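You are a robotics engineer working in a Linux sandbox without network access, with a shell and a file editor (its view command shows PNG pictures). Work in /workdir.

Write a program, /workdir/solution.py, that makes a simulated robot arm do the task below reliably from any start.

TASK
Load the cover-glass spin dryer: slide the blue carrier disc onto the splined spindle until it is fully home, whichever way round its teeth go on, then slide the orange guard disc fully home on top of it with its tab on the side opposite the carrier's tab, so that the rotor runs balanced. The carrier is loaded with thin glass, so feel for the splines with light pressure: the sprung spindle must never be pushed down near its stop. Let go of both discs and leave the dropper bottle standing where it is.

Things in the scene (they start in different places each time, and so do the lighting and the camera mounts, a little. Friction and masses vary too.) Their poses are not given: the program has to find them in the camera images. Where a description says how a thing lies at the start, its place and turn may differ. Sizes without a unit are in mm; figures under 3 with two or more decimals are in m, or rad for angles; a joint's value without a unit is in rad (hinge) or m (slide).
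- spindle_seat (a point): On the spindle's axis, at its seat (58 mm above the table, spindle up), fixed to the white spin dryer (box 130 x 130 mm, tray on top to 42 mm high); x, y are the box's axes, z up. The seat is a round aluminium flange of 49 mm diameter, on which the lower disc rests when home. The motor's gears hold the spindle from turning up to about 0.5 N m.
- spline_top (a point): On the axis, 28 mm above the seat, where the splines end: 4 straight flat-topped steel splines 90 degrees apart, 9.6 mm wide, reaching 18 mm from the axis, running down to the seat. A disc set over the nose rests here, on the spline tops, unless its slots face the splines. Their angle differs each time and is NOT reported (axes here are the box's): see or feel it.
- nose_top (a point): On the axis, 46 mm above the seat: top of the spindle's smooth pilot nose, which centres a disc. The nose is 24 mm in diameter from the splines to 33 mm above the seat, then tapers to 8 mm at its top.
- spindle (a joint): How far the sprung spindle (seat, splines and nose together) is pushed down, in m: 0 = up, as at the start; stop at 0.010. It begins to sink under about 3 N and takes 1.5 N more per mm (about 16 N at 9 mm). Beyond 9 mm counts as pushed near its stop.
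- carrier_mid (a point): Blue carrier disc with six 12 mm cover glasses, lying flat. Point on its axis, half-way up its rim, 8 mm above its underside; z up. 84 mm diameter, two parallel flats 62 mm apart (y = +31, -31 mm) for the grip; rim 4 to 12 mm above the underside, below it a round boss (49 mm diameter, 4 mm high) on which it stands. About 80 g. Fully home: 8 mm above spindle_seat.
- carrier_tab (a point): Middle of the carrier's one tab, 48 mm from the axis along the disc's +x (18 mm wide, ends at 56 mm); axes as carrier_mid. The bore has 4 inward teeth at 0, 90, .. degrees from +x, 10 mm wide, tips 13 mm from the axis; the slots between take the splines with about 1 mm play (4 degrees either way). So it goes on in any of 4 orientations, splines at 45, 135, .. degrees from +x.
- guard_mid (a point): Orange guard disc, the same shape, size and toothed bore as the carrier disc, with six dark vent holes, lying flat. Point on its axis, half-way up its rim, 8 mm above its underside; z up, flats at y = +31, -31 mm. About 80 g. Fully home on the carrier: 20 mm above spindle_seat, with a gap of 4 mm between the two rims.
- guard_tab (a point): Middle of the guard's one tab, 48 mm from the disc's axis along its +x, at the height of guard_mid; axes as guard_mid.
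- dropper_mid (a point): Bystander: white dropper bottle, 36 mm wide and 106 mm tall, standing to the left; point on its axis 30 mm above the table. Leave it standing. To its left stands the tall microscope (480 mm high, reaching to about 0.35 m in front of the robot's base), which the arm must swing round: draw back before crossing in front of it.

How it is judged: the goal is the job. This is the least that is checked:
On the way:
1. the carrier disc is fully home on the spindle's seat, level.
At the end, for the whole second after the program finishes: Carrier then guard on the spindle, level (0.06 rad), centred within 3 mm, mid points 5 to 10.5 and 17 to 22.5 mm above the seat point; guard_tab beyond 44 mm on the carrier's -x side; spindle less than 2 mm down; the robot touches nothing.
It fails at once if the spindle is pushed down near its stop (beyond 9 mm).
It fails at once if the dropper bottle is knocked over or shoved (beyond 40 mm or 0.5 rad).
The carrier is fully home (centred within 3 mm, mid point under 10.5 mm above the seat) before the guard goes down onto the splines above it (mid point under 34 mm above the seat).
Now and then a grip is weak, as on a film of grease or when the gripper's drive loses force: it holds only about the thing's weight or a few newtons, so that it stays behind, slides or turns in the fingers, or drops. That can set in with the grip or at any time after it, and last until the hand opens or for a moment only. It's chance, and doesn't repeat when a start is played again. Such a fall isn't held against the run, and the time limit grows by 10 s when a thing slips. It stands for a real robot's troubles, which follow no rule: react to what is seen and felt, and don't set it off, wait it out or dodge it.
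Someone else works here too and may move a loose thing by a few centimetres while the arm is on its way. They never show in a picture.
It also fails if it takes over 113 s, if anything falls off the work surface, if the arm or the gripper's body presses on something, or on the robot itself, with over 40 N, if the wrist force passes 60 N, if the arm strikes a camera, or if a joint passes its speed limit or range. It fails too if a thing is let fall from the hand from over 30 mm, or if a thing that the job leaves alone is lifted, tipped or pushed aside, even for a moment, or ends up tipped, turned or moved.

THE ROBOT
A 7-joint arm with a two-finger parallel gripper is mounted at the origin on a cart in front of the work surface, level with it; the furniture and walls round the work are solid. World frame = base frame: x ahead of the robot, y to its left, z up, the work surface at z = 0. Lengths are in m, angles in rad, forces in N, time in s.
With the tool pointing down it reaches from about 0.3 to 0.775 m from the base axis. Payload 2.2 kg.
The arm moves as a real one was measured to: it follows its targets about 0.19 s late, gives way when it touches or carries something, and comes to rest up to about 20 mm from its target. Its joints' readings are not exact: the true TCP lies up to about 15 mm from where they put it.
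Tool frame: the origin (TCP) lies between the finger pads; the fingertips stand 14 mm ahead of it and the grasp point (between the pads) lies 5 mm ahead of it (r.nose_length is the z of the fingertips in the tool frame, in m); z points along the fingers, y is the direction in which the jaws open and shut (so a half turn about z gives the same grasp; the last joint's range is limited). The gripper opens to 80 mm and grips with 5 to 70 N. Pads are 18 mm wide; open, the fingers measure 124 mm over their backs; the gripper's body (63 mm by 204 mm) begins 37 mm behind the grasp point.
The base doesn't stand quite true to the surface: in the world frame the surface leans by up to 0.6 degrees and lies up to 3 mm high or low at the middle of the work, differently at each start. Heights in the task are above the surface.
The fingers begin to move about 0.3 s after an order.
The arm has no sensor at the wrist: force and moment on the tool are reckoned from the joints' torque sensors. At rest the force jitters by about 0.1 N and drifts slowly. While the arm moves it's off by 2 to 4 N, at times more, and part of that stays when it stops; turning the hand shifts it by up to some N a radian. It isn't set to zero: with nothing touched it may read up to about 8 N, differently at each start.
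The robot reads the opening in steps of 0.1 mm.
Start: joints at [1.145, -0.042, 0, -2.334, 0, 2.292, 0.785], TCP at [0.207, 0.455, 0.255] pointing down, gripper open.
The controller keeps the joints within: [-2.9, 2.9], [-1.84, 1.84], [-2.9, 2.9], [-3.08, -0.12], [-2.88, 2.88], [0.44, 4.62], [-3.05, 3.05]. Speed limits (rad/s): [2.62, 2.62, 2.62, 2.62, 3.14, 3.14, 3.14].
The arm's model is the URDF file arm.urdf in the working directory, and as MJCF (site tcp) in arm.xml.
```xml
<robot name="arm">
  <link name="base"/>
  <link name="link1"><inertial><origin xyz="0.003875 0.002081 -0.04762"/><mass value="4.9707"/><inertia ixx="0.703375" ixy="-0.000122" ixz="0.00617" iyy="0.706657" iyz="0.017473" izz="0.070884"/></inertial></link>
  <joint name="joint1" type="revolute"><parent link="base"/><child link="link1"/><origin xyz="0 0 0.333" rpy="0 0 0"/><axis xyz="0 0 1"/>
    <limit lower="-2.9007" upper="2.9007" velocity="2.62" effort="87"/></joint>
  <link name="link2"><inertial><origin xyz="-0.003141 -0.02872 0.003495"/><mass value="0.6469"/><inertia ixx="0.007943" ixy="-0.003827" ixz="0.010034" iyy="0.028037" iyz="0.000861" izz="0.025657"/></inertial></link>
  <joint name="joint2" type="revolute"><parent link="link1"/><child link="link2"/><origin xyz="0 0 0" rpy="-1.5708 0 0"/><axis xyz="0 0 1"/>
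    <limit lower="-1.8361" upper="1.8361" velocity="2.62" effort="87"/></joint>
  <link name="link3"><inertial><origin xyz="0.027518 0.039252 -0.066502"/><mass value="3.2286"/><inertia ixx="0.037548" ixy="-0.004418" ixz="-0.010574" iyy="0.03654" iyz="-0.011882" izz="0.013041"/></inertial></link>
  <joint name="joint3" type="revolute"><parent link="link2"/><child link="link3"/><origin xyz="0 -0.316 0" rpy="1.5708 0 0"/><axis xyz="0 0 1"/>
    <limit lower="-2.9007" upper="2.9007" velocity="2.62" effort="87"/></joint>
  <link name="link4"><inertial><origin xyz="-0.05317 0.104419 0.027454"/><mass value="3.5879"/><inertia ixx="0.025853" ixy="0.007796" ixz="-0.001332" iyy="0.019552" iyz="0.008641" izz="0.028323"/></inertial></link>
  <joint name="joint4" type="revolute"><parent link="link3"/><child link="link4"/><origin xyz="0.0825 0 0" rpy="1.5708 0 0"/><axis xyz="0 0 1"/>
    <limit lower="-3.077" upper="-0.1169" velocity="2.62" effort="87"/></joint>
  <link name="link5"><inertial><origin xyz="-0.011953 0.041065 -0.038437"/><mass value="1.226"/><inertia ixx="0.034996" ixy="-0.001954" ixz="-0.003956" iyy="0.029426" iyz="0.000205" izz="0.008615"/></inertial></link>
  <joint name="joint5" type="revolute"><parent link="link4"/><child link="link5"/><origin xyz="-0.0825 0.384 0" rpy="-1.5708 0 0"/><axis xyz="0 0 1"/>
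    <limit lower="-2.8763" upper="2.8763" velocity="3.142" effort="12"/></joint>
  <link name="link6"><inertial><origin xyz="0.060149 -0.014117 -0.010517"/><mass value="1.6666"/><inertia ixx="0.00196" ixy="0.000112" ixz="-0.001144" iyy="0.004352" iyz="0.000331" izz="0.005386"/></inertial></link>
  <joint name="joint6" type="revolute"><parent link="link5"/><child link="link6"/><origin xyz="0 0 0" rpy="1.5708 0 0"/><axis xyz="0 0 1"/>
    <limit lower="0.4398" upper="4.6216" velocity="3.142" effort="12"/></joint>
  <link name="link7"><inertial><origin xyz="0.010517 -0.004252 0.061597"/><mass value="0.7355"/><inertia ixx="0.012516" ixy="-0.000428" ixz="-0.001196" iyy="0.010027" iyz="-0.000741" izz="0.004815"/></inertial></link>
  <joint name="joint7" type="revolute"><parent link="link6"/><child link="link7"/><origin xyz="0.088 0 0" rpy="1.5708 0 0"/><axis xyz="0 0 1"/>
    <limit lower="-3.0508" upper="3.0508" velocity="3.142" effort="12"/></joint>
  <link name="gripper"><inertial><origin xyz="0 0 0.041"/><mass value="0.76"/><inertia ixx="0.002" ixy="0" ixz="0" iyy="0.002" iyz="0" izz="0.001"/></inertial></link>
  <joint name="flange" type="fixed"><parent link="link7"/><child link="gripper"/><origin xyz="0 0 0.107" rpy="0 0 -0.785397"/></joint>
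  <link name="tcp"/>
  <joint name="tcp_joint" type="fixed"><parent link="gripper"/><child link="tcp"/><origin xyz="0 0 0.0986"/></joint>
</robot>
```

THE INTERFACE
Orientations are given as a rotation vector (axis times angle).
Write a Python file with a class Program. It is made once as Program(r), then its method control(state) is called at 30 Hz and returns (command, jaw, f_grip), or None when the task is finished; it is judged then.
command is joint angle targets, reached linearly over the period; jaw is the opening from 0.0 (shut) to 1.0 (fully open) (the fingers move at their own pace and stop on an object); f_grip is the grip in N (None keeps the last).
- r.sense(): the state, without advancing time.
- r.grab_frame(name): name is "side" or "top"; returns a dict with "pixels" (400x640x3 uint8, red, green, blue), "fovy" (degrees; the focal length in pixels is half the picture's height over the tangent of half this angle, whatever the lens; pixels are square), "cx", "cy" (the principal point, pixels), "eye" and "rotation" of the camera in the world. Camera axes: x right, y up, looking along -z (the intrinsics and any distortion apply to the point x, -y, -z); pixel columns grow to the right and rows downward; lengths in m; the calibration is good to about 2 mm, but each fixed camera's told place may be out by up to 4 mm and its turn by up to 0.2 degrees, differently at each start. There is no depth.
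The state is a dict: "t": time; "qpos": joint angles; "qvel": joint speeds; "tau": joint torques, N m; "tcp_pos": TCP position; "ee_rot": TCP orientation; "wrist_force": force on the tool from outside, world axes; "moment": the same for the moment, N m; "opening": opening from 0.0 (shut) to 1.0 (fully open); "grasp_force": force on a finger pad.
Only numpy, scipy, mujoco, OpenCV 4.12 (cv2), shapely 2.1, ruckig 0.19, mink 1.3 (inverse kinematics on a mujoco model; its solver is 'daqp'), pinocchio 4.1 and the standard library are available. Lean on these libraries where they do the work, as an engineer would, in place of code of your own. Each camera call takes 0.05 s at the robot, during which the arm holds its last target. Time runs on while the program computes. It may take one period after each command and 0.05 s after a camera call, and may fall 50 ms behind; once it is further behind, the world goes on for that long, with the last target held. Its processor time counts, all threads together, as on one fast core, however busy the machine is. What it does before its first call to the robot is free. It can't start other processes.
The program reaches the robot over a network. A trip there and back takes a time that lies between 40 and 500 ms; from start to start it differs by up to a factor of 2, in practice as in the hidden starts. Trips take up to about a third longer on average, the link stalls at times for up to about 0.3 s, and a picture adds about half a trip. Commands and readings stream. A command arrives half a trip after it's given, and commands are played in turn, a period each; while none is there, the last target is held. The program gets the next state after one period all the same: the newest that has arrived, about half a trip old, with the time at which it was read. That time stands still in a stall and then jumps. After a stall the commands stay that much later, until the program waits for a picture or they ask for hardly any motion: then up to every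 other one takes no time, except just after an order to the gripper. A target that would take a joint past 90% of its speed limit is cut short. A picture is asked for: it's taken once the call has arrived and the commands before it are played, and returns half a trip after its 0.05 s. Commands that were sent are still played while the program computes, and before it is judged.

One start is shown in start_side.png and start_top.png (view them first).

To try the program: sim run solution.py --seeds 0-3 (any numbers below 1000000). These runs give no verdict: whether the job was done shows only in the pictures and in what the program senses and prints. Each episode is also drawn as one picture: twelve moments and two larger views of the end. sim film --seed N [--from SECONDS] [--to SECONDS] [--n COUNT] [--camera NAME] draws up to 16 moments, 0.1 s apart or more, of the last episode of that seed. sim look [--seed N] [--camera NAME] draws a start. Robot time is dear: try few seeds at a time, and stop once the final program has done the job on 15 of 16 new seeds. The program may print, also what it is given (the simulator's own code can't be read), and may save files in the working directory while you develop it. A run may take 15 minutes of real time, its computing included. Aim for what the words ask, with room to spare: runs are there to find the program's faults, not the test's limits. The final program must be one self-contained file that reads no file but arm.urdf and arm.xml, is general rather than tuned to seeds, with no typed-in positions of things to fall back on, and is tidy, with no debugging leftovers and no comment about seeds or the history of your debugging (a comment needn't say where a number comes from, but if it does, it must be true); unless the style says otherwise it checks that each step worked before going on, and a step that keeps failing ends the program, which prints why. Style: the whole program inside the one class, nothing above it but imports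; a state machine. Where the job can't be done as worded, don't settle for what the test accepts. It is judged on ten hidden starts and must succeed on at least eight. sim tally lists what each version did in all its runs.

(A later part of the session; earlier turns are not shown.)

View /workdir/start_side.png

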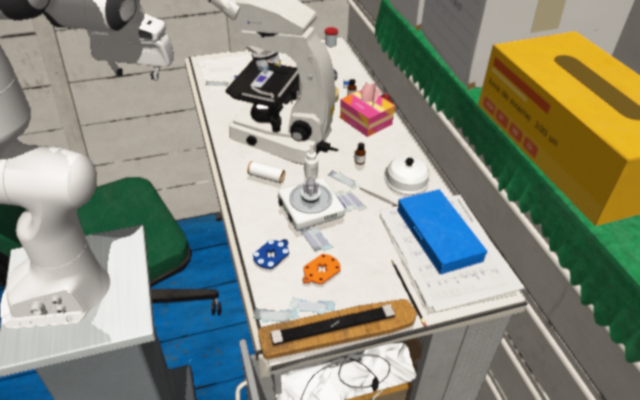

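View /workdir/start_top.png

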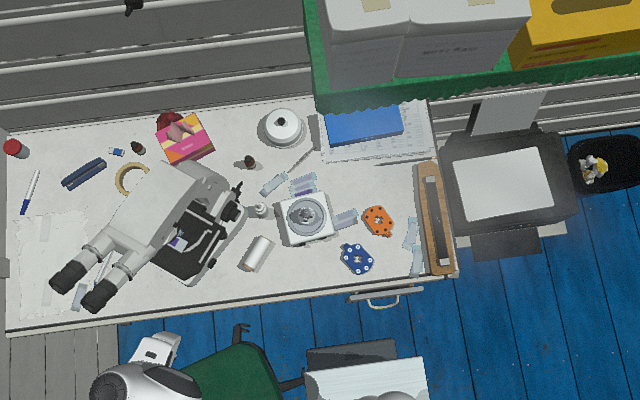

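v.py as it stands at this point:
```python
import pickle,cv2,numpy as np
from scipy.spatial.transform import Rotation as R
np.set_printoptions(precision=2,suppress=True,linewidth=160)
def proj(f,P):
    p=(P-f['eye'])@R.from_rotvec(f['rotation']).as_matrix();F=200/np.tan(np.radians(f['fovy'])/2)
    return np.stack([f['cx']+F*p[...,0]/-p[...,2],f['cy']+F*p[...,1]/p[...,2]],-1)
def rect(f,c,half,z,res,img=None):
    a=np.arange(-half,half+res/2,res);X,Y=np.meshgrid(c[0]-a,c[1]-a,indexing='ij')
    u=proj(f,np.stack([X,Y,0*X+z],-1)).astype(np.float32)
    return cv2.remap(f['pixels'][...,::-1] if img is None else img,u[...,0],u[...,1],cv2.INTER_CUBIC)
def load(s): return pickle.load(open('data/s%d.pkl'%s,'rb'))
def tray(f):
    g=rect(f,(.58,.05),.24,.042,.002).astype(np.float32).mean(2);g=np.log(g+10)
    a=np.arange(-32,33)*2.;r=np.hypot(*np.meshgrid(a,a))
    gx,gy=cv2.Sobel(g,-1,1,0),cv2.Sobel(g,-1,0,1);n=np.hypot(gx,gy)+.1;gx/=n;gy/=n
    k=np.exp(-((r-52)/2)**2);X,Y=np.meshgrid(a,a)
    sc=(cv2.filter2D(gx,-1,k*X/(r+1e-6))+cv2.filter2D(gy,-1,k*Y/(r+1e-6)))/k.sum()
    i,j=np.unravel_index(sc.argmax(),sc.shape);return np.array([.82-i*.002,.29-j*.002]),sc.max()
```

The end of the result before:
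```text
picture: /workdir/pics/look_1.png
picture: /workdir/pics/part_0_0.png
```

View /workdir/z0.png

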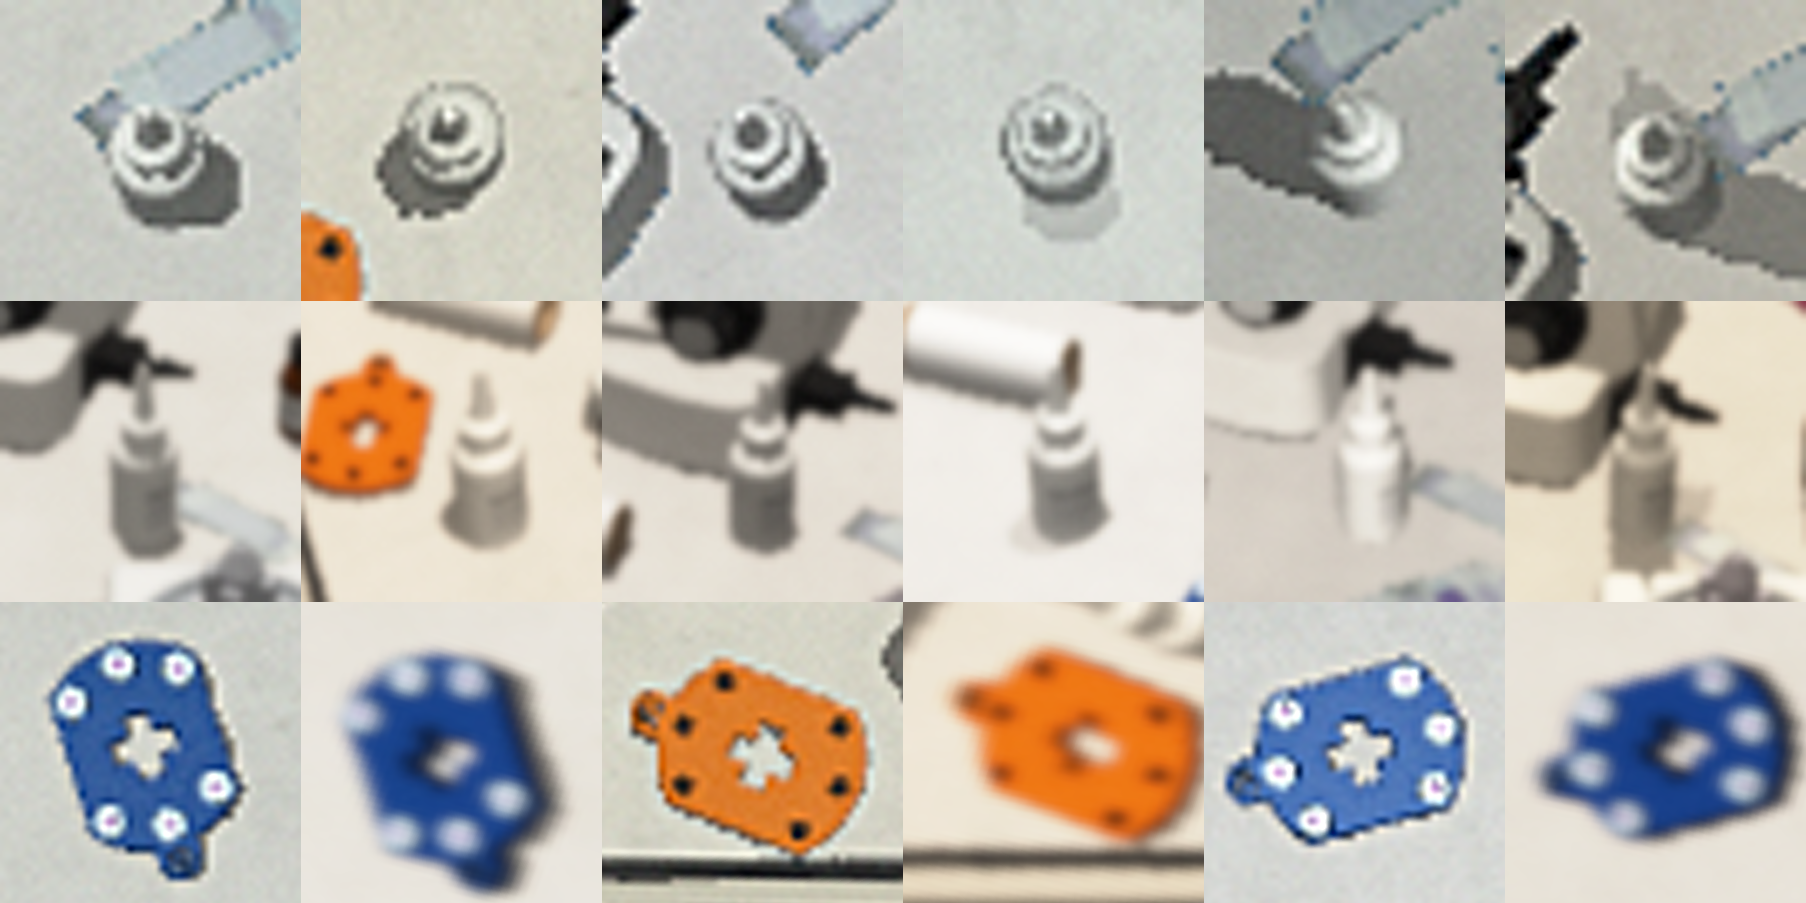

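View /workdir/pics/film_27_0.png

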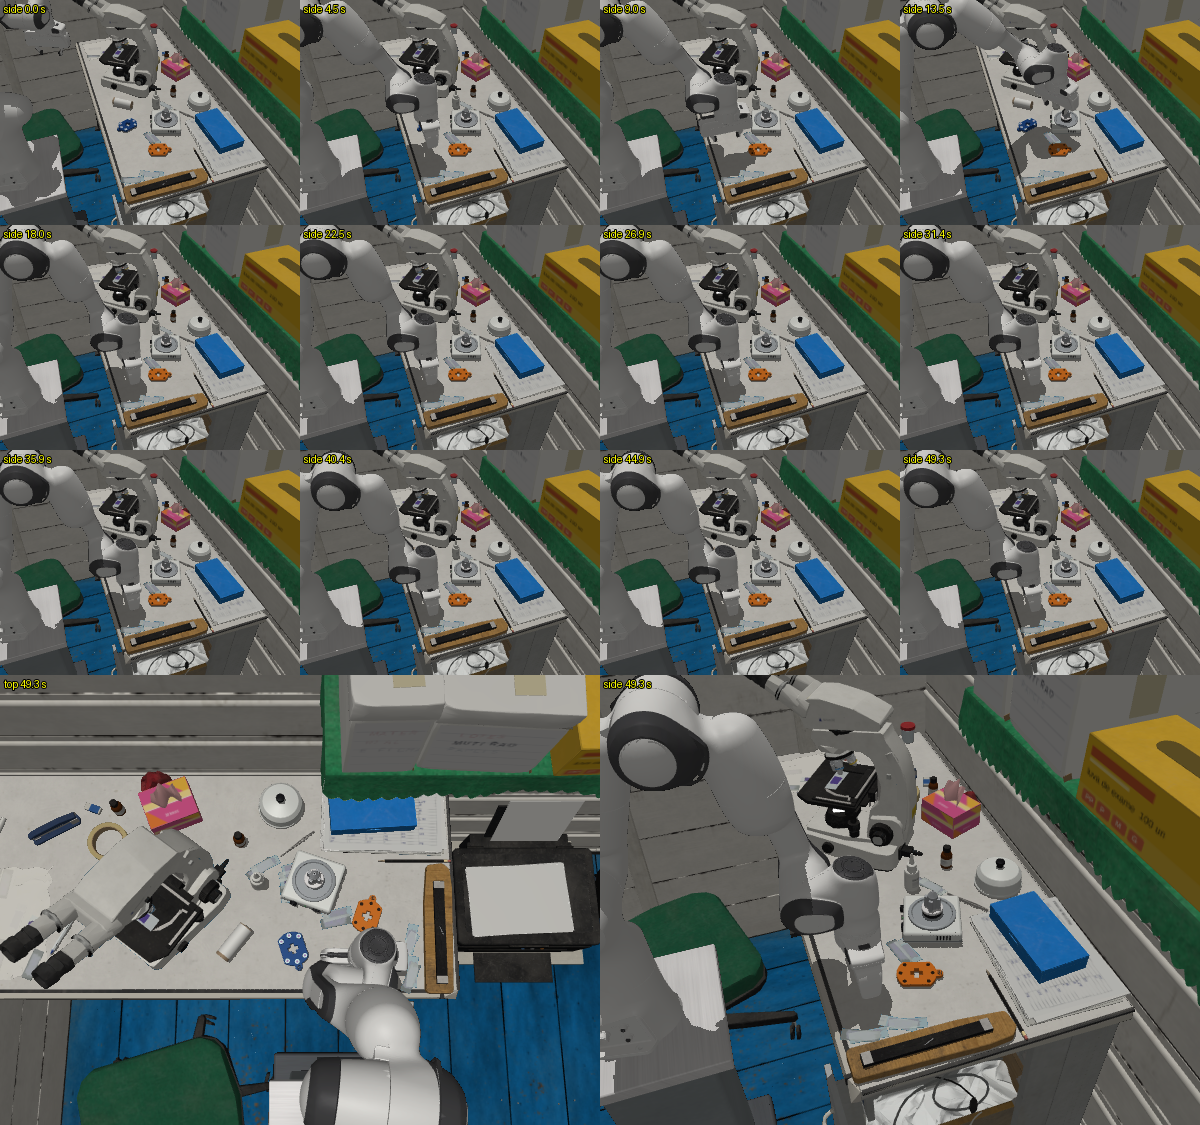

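```bash
cd /workdir; cat > head.txt <<'E'
import cv2
import mink
import mujoco
import numpy as np
from ruckig import InputParameter, OutputParameter, Result, Ruckig
from scipy.optimize import least_squares
from scipy.spatial.transform import Rotation
from shapely import Point, affinity, box


E
cat > vision.txt <<'E'
    # ------------------------------------------------------------------ camera geometry

    @staticmethod
    def _camera(frame):
        """A frame with its rotation matrix, focal length and the images that models are fitted to."""
        rgb = frame["pixels"].astype(np.float32)
        grey = rgb.mean(2)
        rgb /= np.median(rgb[160:290:4, 250:400:4], axis=(0, 1))
        warmth = (rgb[..., 0] - rgb[..., 2]) / (rgb[..., 0] + rgb[..., 2] + 0.1)
        return dict(frame, axes=Rotation.from_rotvec(frame["rotation"]).as_matrix(),
                    focal=grey.shape[0] / 2 / np.tan(np.radians(frame["fovy"]) / 2), grey=grey,
                    carrier=np.clip((-warmth - 0.08) / 0.3, 0, 1), guard=np.clip((warmth - 0.08) / 0.35, 0, 1))

    @staticmethod
    def _project(cam, points):
        p = (points - cam["eye"]) @ cam["axes"]
        return p[..., :2] / p[..., 2:] * [-cam["focal"], cam["focal"]] + [cam["cx"], cam["cy"]]

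    @staticmethod
    def _along_ray(cam, point, z):
        """The point at height z that the camera sees in the same place as the given one."""
        ray = point - cam["eye"]
        return cam["eye"] + ray * (z - cam["eye"][2]) / ray[2]

    @staticmethod
    def _triangulate(views, points):
        """The point on the side camera's ray that comes nearest to the top camera's ray."""
        (top, side), (in_top, in_side) = views, points
        rays = np.column_stack([in_side - side["eye"], top["eye"] - in_top])
        return side["eye"] + rays[:, 0] * np.linalg.lstsq(rays, top["eye"] - side["eye"], rcond=None)[0][0]

    def _plan_view(self, cam, image, centre, half, z, step):
        """The image laid on a level plane (rows along y, columns along x) and the place of each cell."""
        span = np.arange(-half, half + step / 2, step)
        x, y = np.meshgrid(centre[0] + span, centre[1] + span)
        places = np.dstack([x, y, np.full_like(x, z)])
        return cv2.remap(image, self._project(cam, places).astype(np.float32), None, cv2.INTER_LINEAR), places

    def _ring_score(self, cam, z, radius):
        """For each cell of the work area, how clearly a circle round it is darker inside than outside."""
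        step = 0.002
        plan, places = self._plan_view(cam, np.log(cam["grey"] + 10), self.WORK_CENTRE, self.WORK_HALF, z, step)
        gx, gy = cv2.Sobel(plan, -1, 1, 0), cv2.Sobel(plan, -1, 0, 1)
        size = np.hypot(gx, gy) + 0.1
        span = np.arange(-round(radius / step) - 3, round(radius / step) + 4) * step
        x, y = np.meshgrid(span, span)
        r = np.hypot(x, y) + 1e-9
        ring = np.exp(-((r - radius) / step) ** 2)
        ring /= ring.sum()
        return cv2.filter2D(gx / size, -1, ring * x / r) + cv2.filter2D(gy / size, -1, ring * y / r), places

    # ------------------------------------------------------------------ shape models
    # A model is a list of (shade, corners): convex solids, painted in order. Shade 0 is the background's.

    @staticmethod
    def _drum(radius, heights, centre=(0.0, 0.0), sides=20):
        a = np.linspace(0, 2 * np.pi, sides, endpoint=False)
        radii = np.broadcast_to(radius, len(heights))
        return np.vstack([np.c_[centre[0] + r * np.cos(a), centre[1] + r * np.sin(a), np.full(sides, z)]
                          for r, z in zip(radii, heights)])

    @staticmethod
    def _block(xs, ys, zs):
        return np.array([(x, y, z) for x in xs for y in ys for z in zs])

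    @staticmethod
    def _placed(model, position, yaw=0.0, pitch=0.0, roll=0.0):
        turn = Rotation.from_euler("xyz", [roll, pitch, yaw]).as_matrix()
        return [(shade, corners @ turn.T + position) for shade, corners in model]

    def _disc_model(self, dot_radius):
        """Origin in the middle of the underside."""
        rim = self._drum(0.042, [0.004, 0.012], sides=48)
        rim[:, 1] = np.clip(rim[:, 1], -0.031, 0.031)
        model = [(1, rim), (1, self._drum(0.009, [0.004, 0.012], (0.047, 0.0), 12))]
        for a in np.radians([-43, 0, 43, 137, 180, 223]):
            model.append((2, self._drum(dot_radius, [0.012], 0.033 * np.array([np.cos(a), np.sin(a)]), 10)))
        return model + [(3, self._drum(0.013, [0.006], sides=12))]

    def _spindle_model(self):
        """Origin on the table under the axis, splines along x and y."""
        bars = [((-0.018, 0.018), (-0.0048, 0.0048)), ((-0.0048, 0.0048), (-0.018, 0.018))]
        seat, top = self.SEAT, self.SEAT + self.SPLINES
        return ([(1, self._drum(0.0245, [seat - 0.005, seat])), (2, self._drum(0.0245, [seat]))]
                + [(1, self._block(*bar, [seat, top])) for bar in bars] + [(1, self._drum(0.012, [seat, top]))]
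                + [(3, self._block(*bar, [top])) for bar in bars] + [(1, self._drum(0.012, [top, top + 0.005]))]
                + [(4, self._drum([0.012, 0.004], [top + 0.005, seat + self.NOSE]))])

    def _bottle_model(self):
        return [(1, self._drum(0.018, [0.0, 0.056])), (2, self._drum([0.018, 0.011], [0.056, 0.064])),
                (1, self._drum(0.011, [0.064, 0.078])), (2, self._drum(0.011, [0.078])),
                (3, self._drum([0.006, 0.002], [0.078, 0.106]))]

    def _paint(self, cam, model, corner, shape):
        """How much of each pixel in a window each of the shades 1 to 4 covers."""
        fine = 3
        canvas = np.zeros((shape[0] * fine, shape[1] * fine, 4), np.uint8)
        for shade, corners in model:
            pixels = ((self._project(cam, corners) - corner + 0.5) * fine - 0.5) * 16
            colour = [255 * (shade == k) for k in range(1, 5)]
            cv2.fillConvexPoly(canvas, cv2.convexHull(pixels.round().astype(np.int32)), colour, cv2.LINE_8, 4)
        cover = cv2.resize(canvas, shape[::-1], interpolation=cv2.INTER_AREA).astype(np.float32) / 255
        return cv2.GaussianBlur(cover, (5, 5), 0.8)

    def _comparer(self, cam, channel, model, margin, hidden=()):
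        """A function that compares models near the given one with the picture, choosing their shades freely.

        It returns the residual, whose squared sum is the unexplained share of the variance, and the shades.
        """
        pixels = self._project(cam, np.vstack([corners for _, corners in model]))
        limit = np.array(cam[channel].shape[::-1])
        low = np.clip(pixels.min(0).astype(int) - margin, 0, limit - 8)
        high = np.clip(pixels.max(0).astype(int) + margin + 2, low + 8, limit)
        window = cam[channel][low[1]:high[1], low[0]:high[0]]
        outline = (self._paint(cam, model, low, window.shape).sum(2) > 0.5).astype(np.uint8)
        used = cv2.dilate(outline, cv2.getStructuringElement(cv2.MORPH_ELLIPSE, (2 * margin + 1,) * 2)) > 0
        used &= self._paint(cam, hidden, low, window.shape).sum(2) < 0.1
        values = window[used] - window[used].mean() if used.sum() > 30 else None

        def compare(candidate):
            if values is None or not values.any():
                return np.full(16, 0.25), np.zeros(4)
            cover = self._paint(cam, candidate, low, window.shape)[used]
            cover -= cover.mean(0)
            shades = np.linalg.solve(cover.T @ cover + 0.05 * np.eye(4), cover.T @ values)
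            return (cover @ shades - values) / np.linalg.norm(values), shades

        return compare

    def _fit(self, cams, channel, build, guess, steps, margin, hidden=(), rounds=12):
        """Fit build(parameters) to the pictures: parameters, unexplained share, contrast of shade 1."""
        guess, steps = np.asarray(guess, float), np.asarray(steps, float)
        comparers = [self._comparer(cam, channel, build(guess), margin, hidden) for cam in cams]

        def residual(u):
            model = build(guess + u * steps)
            return np.concatenate([compare(model)[0] for compare in comparers])

        def slopes(u):
            return np.column_stack([residual(u + d) - residual(u - d) for d in np.eye(len(u)) / 2])

        found = least_squares(residual, np.zeros(len(guess)), slopes, x_scale=3.0, ftol=3e-3, max_nfev=rounds)
        best = guess + found.x * steps
        return best, 2 * found.cost / len(cams), min(compare(build(best))[1][0] for compare in comparers)

    # ------------------------------------------------------------------ finding things

    def _find_spindle(self, views):
        """The foot of the spindle's axis on the table and the angle of a spline, or None."""
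        top, side = views
        score, places = self._ring_score(top, self.TRAY, 0.053)
        if score.max() < 0.3:
            return None
        in_top = places.reshape(-1, 3)[score.argmax()]
        score, places = self._ring_score(side, self.TRAY - 0.004, 0.053)
        score[np.linalg.norm(places - in_top, axis=2) > 0.03] = -1
        angles = np.radians(np.arange(0, 90, 3))
        seats, misfit = [], np.zeros(len(angles))
        for cam, centre in ((top, in_top), (side, places.reshape(-1, 3)[score.argmax()])):
            def build(p):
                return self._placed(self.spindle_model, [p[0], p[1], 0.0], p[2])

            fits = [self._fit([cam], "grey", build, [*centre[:2], a], [0.001, 0.001, 0.08], 3, rounds=7)
                    for a in angles[::10]]
            xy = min(fits, key=lambda fit: fit[1])[0][:2]
            compare = self._comparer(cam, "grey", build([*xy, 0.0]), 3)
            misfit += np.log([np.sum(compare(build([*xy, a]))[0] ** 2) for a in angles])
            seats.append(np.r_[xy, self.SEAT + 0.01])
        smooth = misfit + 0.7 * (np.roll(misfit, 1) + np.roll(misfit, -1))
        return self._triangulate(views, seats) - [0, 0, self.SEAT + 0.01], angles[smooth.argmin()]

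    def _find_bottle(self, views):
        """The foot of the dropper bottle, or None."""
        top, side = views
        (shoulder, places), (cap, _) = self._ring_score(top, 0.06, 0.018), self._ring_score(top, 0.06, 0.011)
        score = np.abs(cap) / 2 - shoulder
        score[np.linalg.norm(places[..., :2] - self.spindle[:2], axis=2) < 0.075] = -1
        found = []
        for _ in range(5):
            centre = places.reshape(-1, 3)[score.argmax()]
            score[np.linalg.norm(places - centre, axis=2) < 0.025] = -1

            def build(p):
                return self._placed(self.bottle_model, [p[0], p[1], self.spindle[2]])

            xy, in_top, _ = self._fit([top], "grey", build, centre[:2], [0.002] * 2, 2, rounds=4)
            xy, in_side, _ = self._fit([side], "grey", build, xy, [0.002] * 2, 3, rounds=6)
            found.append((in_top + in_side + 15 * np.linalg.norm(xy - centre[:2]), xy))
        self.dbg = sorted(round(f[0], 2) for f in found)
        return np.r_[min(found, key=lambda f: f[0])[1], self.spindle[2]]

    def _spot_disc(self, cam, name, centre, half, z, hidden=()):
        """Search a level square for a disc lying at height z: (x, y, z, yaw) and its misfit, or None."""
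        step = 0.003
        plan, places = self._plan_view(cam, cam[name], centre, half + 0.06, z + 0.01, step)
        scores = np.array([cv2.matchTemplate(plan - 0.3, t, cv2.TM_CCORR) for t in self.templates[name]])
        k, row, column = np.unravel_index(scores.argmax(), scores.shape)
        middle = self.templates[name][0].shape[0] // 2
        xy, yaw = places[row + middle, column + middle, :2], 2 * np.pi * k / len(scores)

        def build(p):
            return self._placed(self.disc_models[name], [p[0], p[1], z], p[2])

        fits = [self._fit([cam], name, build, [*xy, a], [0.001, 0.001, 0.03], 5, hidden) for a in (yaw, yaw + np.pi)]
        (x, y, yaw), misfit, contrast = min(fits, key=lambda fit: fit[1])
        return (np.array([x, y, z, yaw]), misfit) if contrast > 0.4 else None

    def _disc_templates(self, model):
        """Plan views of a disc at every 15 degrees, 3 mm to the cell: positive on it, negative round it."""
        overhead = dict(eye=np.array([0.0, 0.0, 30.0]), axes=np.diag([1.0, -1.0, -1.0]), focal=-1e4, cx=20, cy=20)
        templates = []
        for yaw in np.radians(np.arange(0, 360, 15)):
            cover = self._paint(overhead, self._placed(model, np.zeros(3), yaw), np.zeros(2), (41, 41))
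            near = cv2.dilate(cover.sum(2), np.ones((7, 7)))
            templates.append(cover[..., 0] - 1.2 * (near - cover[..., 0]).clip(0))
        return templates
E
cat > tv.py <<'E'
import time,sys,glob,re
from v import *
src=open('head.txt').read()+'''class V:
    SEAT,SPLINES,NOSE,TRAY=.058,.028,.046,.042
    WORK_CENTRE,WORK_HALF=(.56,.02),.26
'''+open('vision.txt').read()
exec(src);cv2.setNumThreads(1)
p=V();p.spindle_model=p._spindle_model();p.bottle_model=p._bottle_model();p.disc_models={'carrier':p._disc_model(.006),'guard':p._disc_model(.0035)}
p.templates={n:p._disc_templates(m) for n,m in p.disc_models.items()}
if __name__=='__main__':
  T=[]
  for s in range(int(sys.argv[1]),int(sys.argv[2])):
    t0=time.process_time();views=[p._camera(f) for f in load(s)]
    p.spindle,a=p._find_spindle(views);t1=time.process_time();b=p._find_bottle(views);t2=time.process_time()
    out='%2d sp %s %4.0f bot %s'%(s,(p.spindle*1e3).round(1),np.degrees(a),p.dbg[:2])
    M=[p._placed(p.spindle_model,p.spindle,a),p._placed(p.bottle_model,b)]
    for n in p.disc_models:
        A,ma=p._spot_disc(views[0],n,p.WORK_CENTRE,p.WORK_HALF,0.);B,mb=p._spot_disc(views[1],n,A,.03,0.)
        P=p._triangulate(views,[A[:3],B[:3]]);out+=' | %.2f %.2f h %5.1f dx %5.1f dyaw %5.1f'%(ma,mb,P[2]*1e3,(B[0]-A[0])*1e3,np.degrees((B[3]-A[3]+np.pi)%(2*np.pi)-np.pi))
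        M.append(p._placed(p.disc_models[n],P,B[3]))
    print(out,'t %.2f %.2f %.2f'%(t1-t0,t2-t1,time.process_time()-t2))
    im=cv2.resize(views[1]['pixels'][130:310,220:400,::-1],None,fx=2.5,fy=2.5,interpolation=2)
    for m in M:
        for sh,c in m: cv2.polylines(im,[cv2.convexHull(((p._project(views[1],c)-[219.5,129.5])*2.5*16-8).astype(np.int32))],True,(0,200,0),1,cv2.LINE_AA,4) if (m is not M[0] or sh==3) and (len(m)!=9 or sh==1 or m is M[0]) else 0
    T.append(im)
  cv2.imwrite('z.png',np.vstack([np.hstack(T[i:i+4]) for i in range(0,min(len(T),16),4)]))
E
sed -i 's/axes=np.diag(\[1.0, -1.0, -1.0\]), focal=-1e4/axes=np.diag([1.0, -1.0, 1.0]), focal=1e4/' vision.txt; OMP_NUM_THREADS=1 python tv.py 0 24
```

View /workdir/z.png

```text
 0 sp [626.7  50.8   1.1]   54 bot [np.float64(1.02), np.float64(1.3)] | 0.12 0.20 h   3.8 dx  -4.4 dyaw   0.4 | 0.11 0.09 h   1.9 dx  -4.8 dyaw  -1.1 t 0.13 0.09 0.13
 1 sp [601.  113.6 -16.4]   51 bot [np.float64(1.26), np.float64(1.35)] | 0.13 0.23 h  -6.5 dx   4.8 dyaw  -0.2 | 0.11 0.09 h  -7.3 dx   4.9 dyaw  -0.6 t 0.12 0.09 0.15
 2 sp [600.2 135.3   3.4]   30 bot [np.float64(1.15), np.float64(1.19)] | 0.13 0.21 h   4.6 dx  -1.5 dyaw   0.7 | 0.11 0.09 h   3.4 dx  -1.6 dyaw   2.2 t 0.13 0.09 0.15
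 3 sp [613.5  45.5  -4.4]   12 bot [np.float64(1.57), np.float64(1.59)] | 0.14 0.24 h  -3.6 dx   1.4 dyaw   0.4 | 0.12 0.13 h  -2.3 dx   1.0 dyaw   0.8 t 0.11 0.09 0.15
 4 sp [636.7  69.8   0.6]   39 bot [np.float64(1.22), np.float64(1.31)] | 0.14 0.29 h   1.8 dx   2.7 dyaw   0.9 | 0.11 0.10 h   0.3 dx   4.0 dyaw   0.5 t 0.13 0.09 0.15
 5 sp [574.7 101.1   1.4]   87 bot [np.float64(1.34), np.float64(1.56)] | 0.15 0.24 h   0.5 dx   0.1 dyaw   0.0 | 0.11 0.11 h  -1.9 dx  -0.3 dyaw   0.9 t 0.12 0.09 0.11
 6 sp [627.9  55.    7.1]   84 bot [np.float64(1.5), np.float64(1.52)] | 0.16 0.22 h   8.7 dx   2.9 dyaw  -1.1 | 0.12 0.09 h   7.9 dx   2.9 dyaw  -1.1 t 0.11 0.08 0.13
 7 sp [625.5 102.9   0.9]   18 bot [np.float64(1.29), np.float64(1.33)] | 0.14 0.24 h   0.8 dx  -4.0 dyaw   0.4 | 0.11 0.09 h   1.2 dx  -4.2 dyaw  -0.3 t 0.11 0.08 0.14
 8 sp [601.4  -5.3  -6.9]    0 bot [np.float64(0.82), np.float64(1.23)] | 0.14 0.37 h  -4.5 dx   1.9 dyaw  -0.2 | 0.10 0.11 h  -5.6 dx   1.9 dyaw  -0.4 t 0.11 0.09 0.13
 9 sp [630.2  54.7  -2.5]   75 bot [np.float64(1.28), np.float64(1.46)] | 0.14 0.32 h   1.6 dx  -8.6 dyaw   0.1 | 0.11 0.13 h   0.5 dx -10.8 dyaw  -0.7 t 0.11 0.08 0.14
10 sp [600.9 102.9   4.7]   33 bot [np.float64(1.26), np.float64(1.41)] | 0.14 0.28 h   8.5 dx  -1.5 dyaw   0.0 | 0.11 0.17 h   6.8 dx  -1.7 dyaw   0.9 t 0.12 0.09 0.13
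11 sp [595.8  50.   -3.1]   30 bot [np.float64(1.08), np.float64(1.08)] | 0.13 0.28 h   3.4 dx   6.8 dyaw  -0.0 | 0.11 0.10 h   3.4 dx   7.2 dyaw   1.1 t 0.13 0.09 0.14
12 sp [610.  155.3  -0.5]   18 bot [np.float64(1.48), np.float64(1.65)] | 0.15 0.23 h   0.8 dx  -3.4 dyaw   0.0 | 0.11 0.11 h  -1.5 dx  -4.7 dyaw  -0.1 t 0.11 0.09 0.15
13 sp [664.6 130.9   1.9]   87 bot [np.float64(1.12), np.float64(1.38)] | 0.16 0.22 h   1.5 dx  -4.2 dyaw   0.3 | 0.11 0.11 h   0.6 dx  -4.4 dyaw  -0.8 t 0.11 0.08 0.13
14 sp [636.6  64.7  -9. ]   72 bot [np.float64(1.27), np.float64(1.39)] | 0.13 0.20 h  -6.7 dx  -0.3 dyaw  -0.3 | 0.11 0.09 h  -8.6 dx  -0.2 dyaw  -0.9 t 0.12 0.08 0.12
15 sp [624.8 104.1  -6.2]   33 bot [np.float64(1.54), np.float64(1.62)] | 0.16 0.26 h  -5.3 dx  -0.8 dyaw   1.0 | 0.13 0.11 h  -7.1 dx  -1.8 dyaw   1.1 t 0.12 0.08 0.14
16 sp [554.3  52.8  -0.8]   51 bot [np.float64(1.41), np.float64(1.47)] | 0.14 0.23 h   5.0 dx   2.9 dyaw  -0.3 | 0.11 0.09 h   2.1 dx   2.3 dyaw  -1.1 t 0.11 0.08 0.13
17 sp [561.5   9.1  -7.1]   12 bot [np.float64(1.34), np.float64(1.35)] | 0.15 0.21 h  -7.1 dx   0.5 dyaw   0.3 | 0.11 0.08 h  -6.9 dx  -0.5 dyaw  -0.7 t 0.12 0.09 0.12
18 sp [620.6  91.6   2.2]   69 bot [np.float64(1.29), np.float64(1.55)] | 0.14 0.20 h   2.7 dx  -1.7 dyaw   0.8 | 0.12 0.07 h   2.4 dx  -2.6 dyaw   0.9 t 0.12 0.09 0.14
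19 sp [624.  108.6  -3.5]    9 bot [np.float64(1.53), np.float64(1.58)] | 0.14 0.20 h  -6.7 dx  -0.9 dyaw   0.3 | 0.11 0.09 h  -5.8 dx  -1.1 dyaw  -0.1 t 0.11 0.08 0.14
20 sp [589.1   4.2   2.1]   39 bot [np.float64(1.05), np.float64(1.18)] | 0.16 0.18 h   4.0 dx   2.3 dyaw  -0.1 | 0.11 0.09 h   1.3 dx   2.8 dyaw  -0.5 t 0.10 0.08 0.13
21 sp [632.7  89.  -15. ]   42 bot [np.float64(1.41), np.float64(1.42)] | 0.14 0.26 h  -5.9 dx  -8.6 dyaw  -0.0 | 0.11 0.12 h  -7.8 dx -10.0 dyaw  -1.1 t 0.11 0.08 0.14
22 sp [580.6  81.4  -0.5]   48 bot [np.float64(1.03), np.float64(1.5)] | 0.14 0.31 h   2.8 dx  -1.0 dyaw   0.1 | 0.10 0.11 h   2.5 dx  -1.4 dyaw  -1.3 t 0.11 0.08 0.15
23 sp [628.7  79.4  -9.4]   42 bot [np.float64(0.99), np.float64(1.02)] | 0.13 0.19 h   6.6 dx  -2.7 dyaw   0.4 | 0.11 0.05 h   3.8 dx  -4.2 dyaw   0.8 t 0.13 0.08 0.14
```

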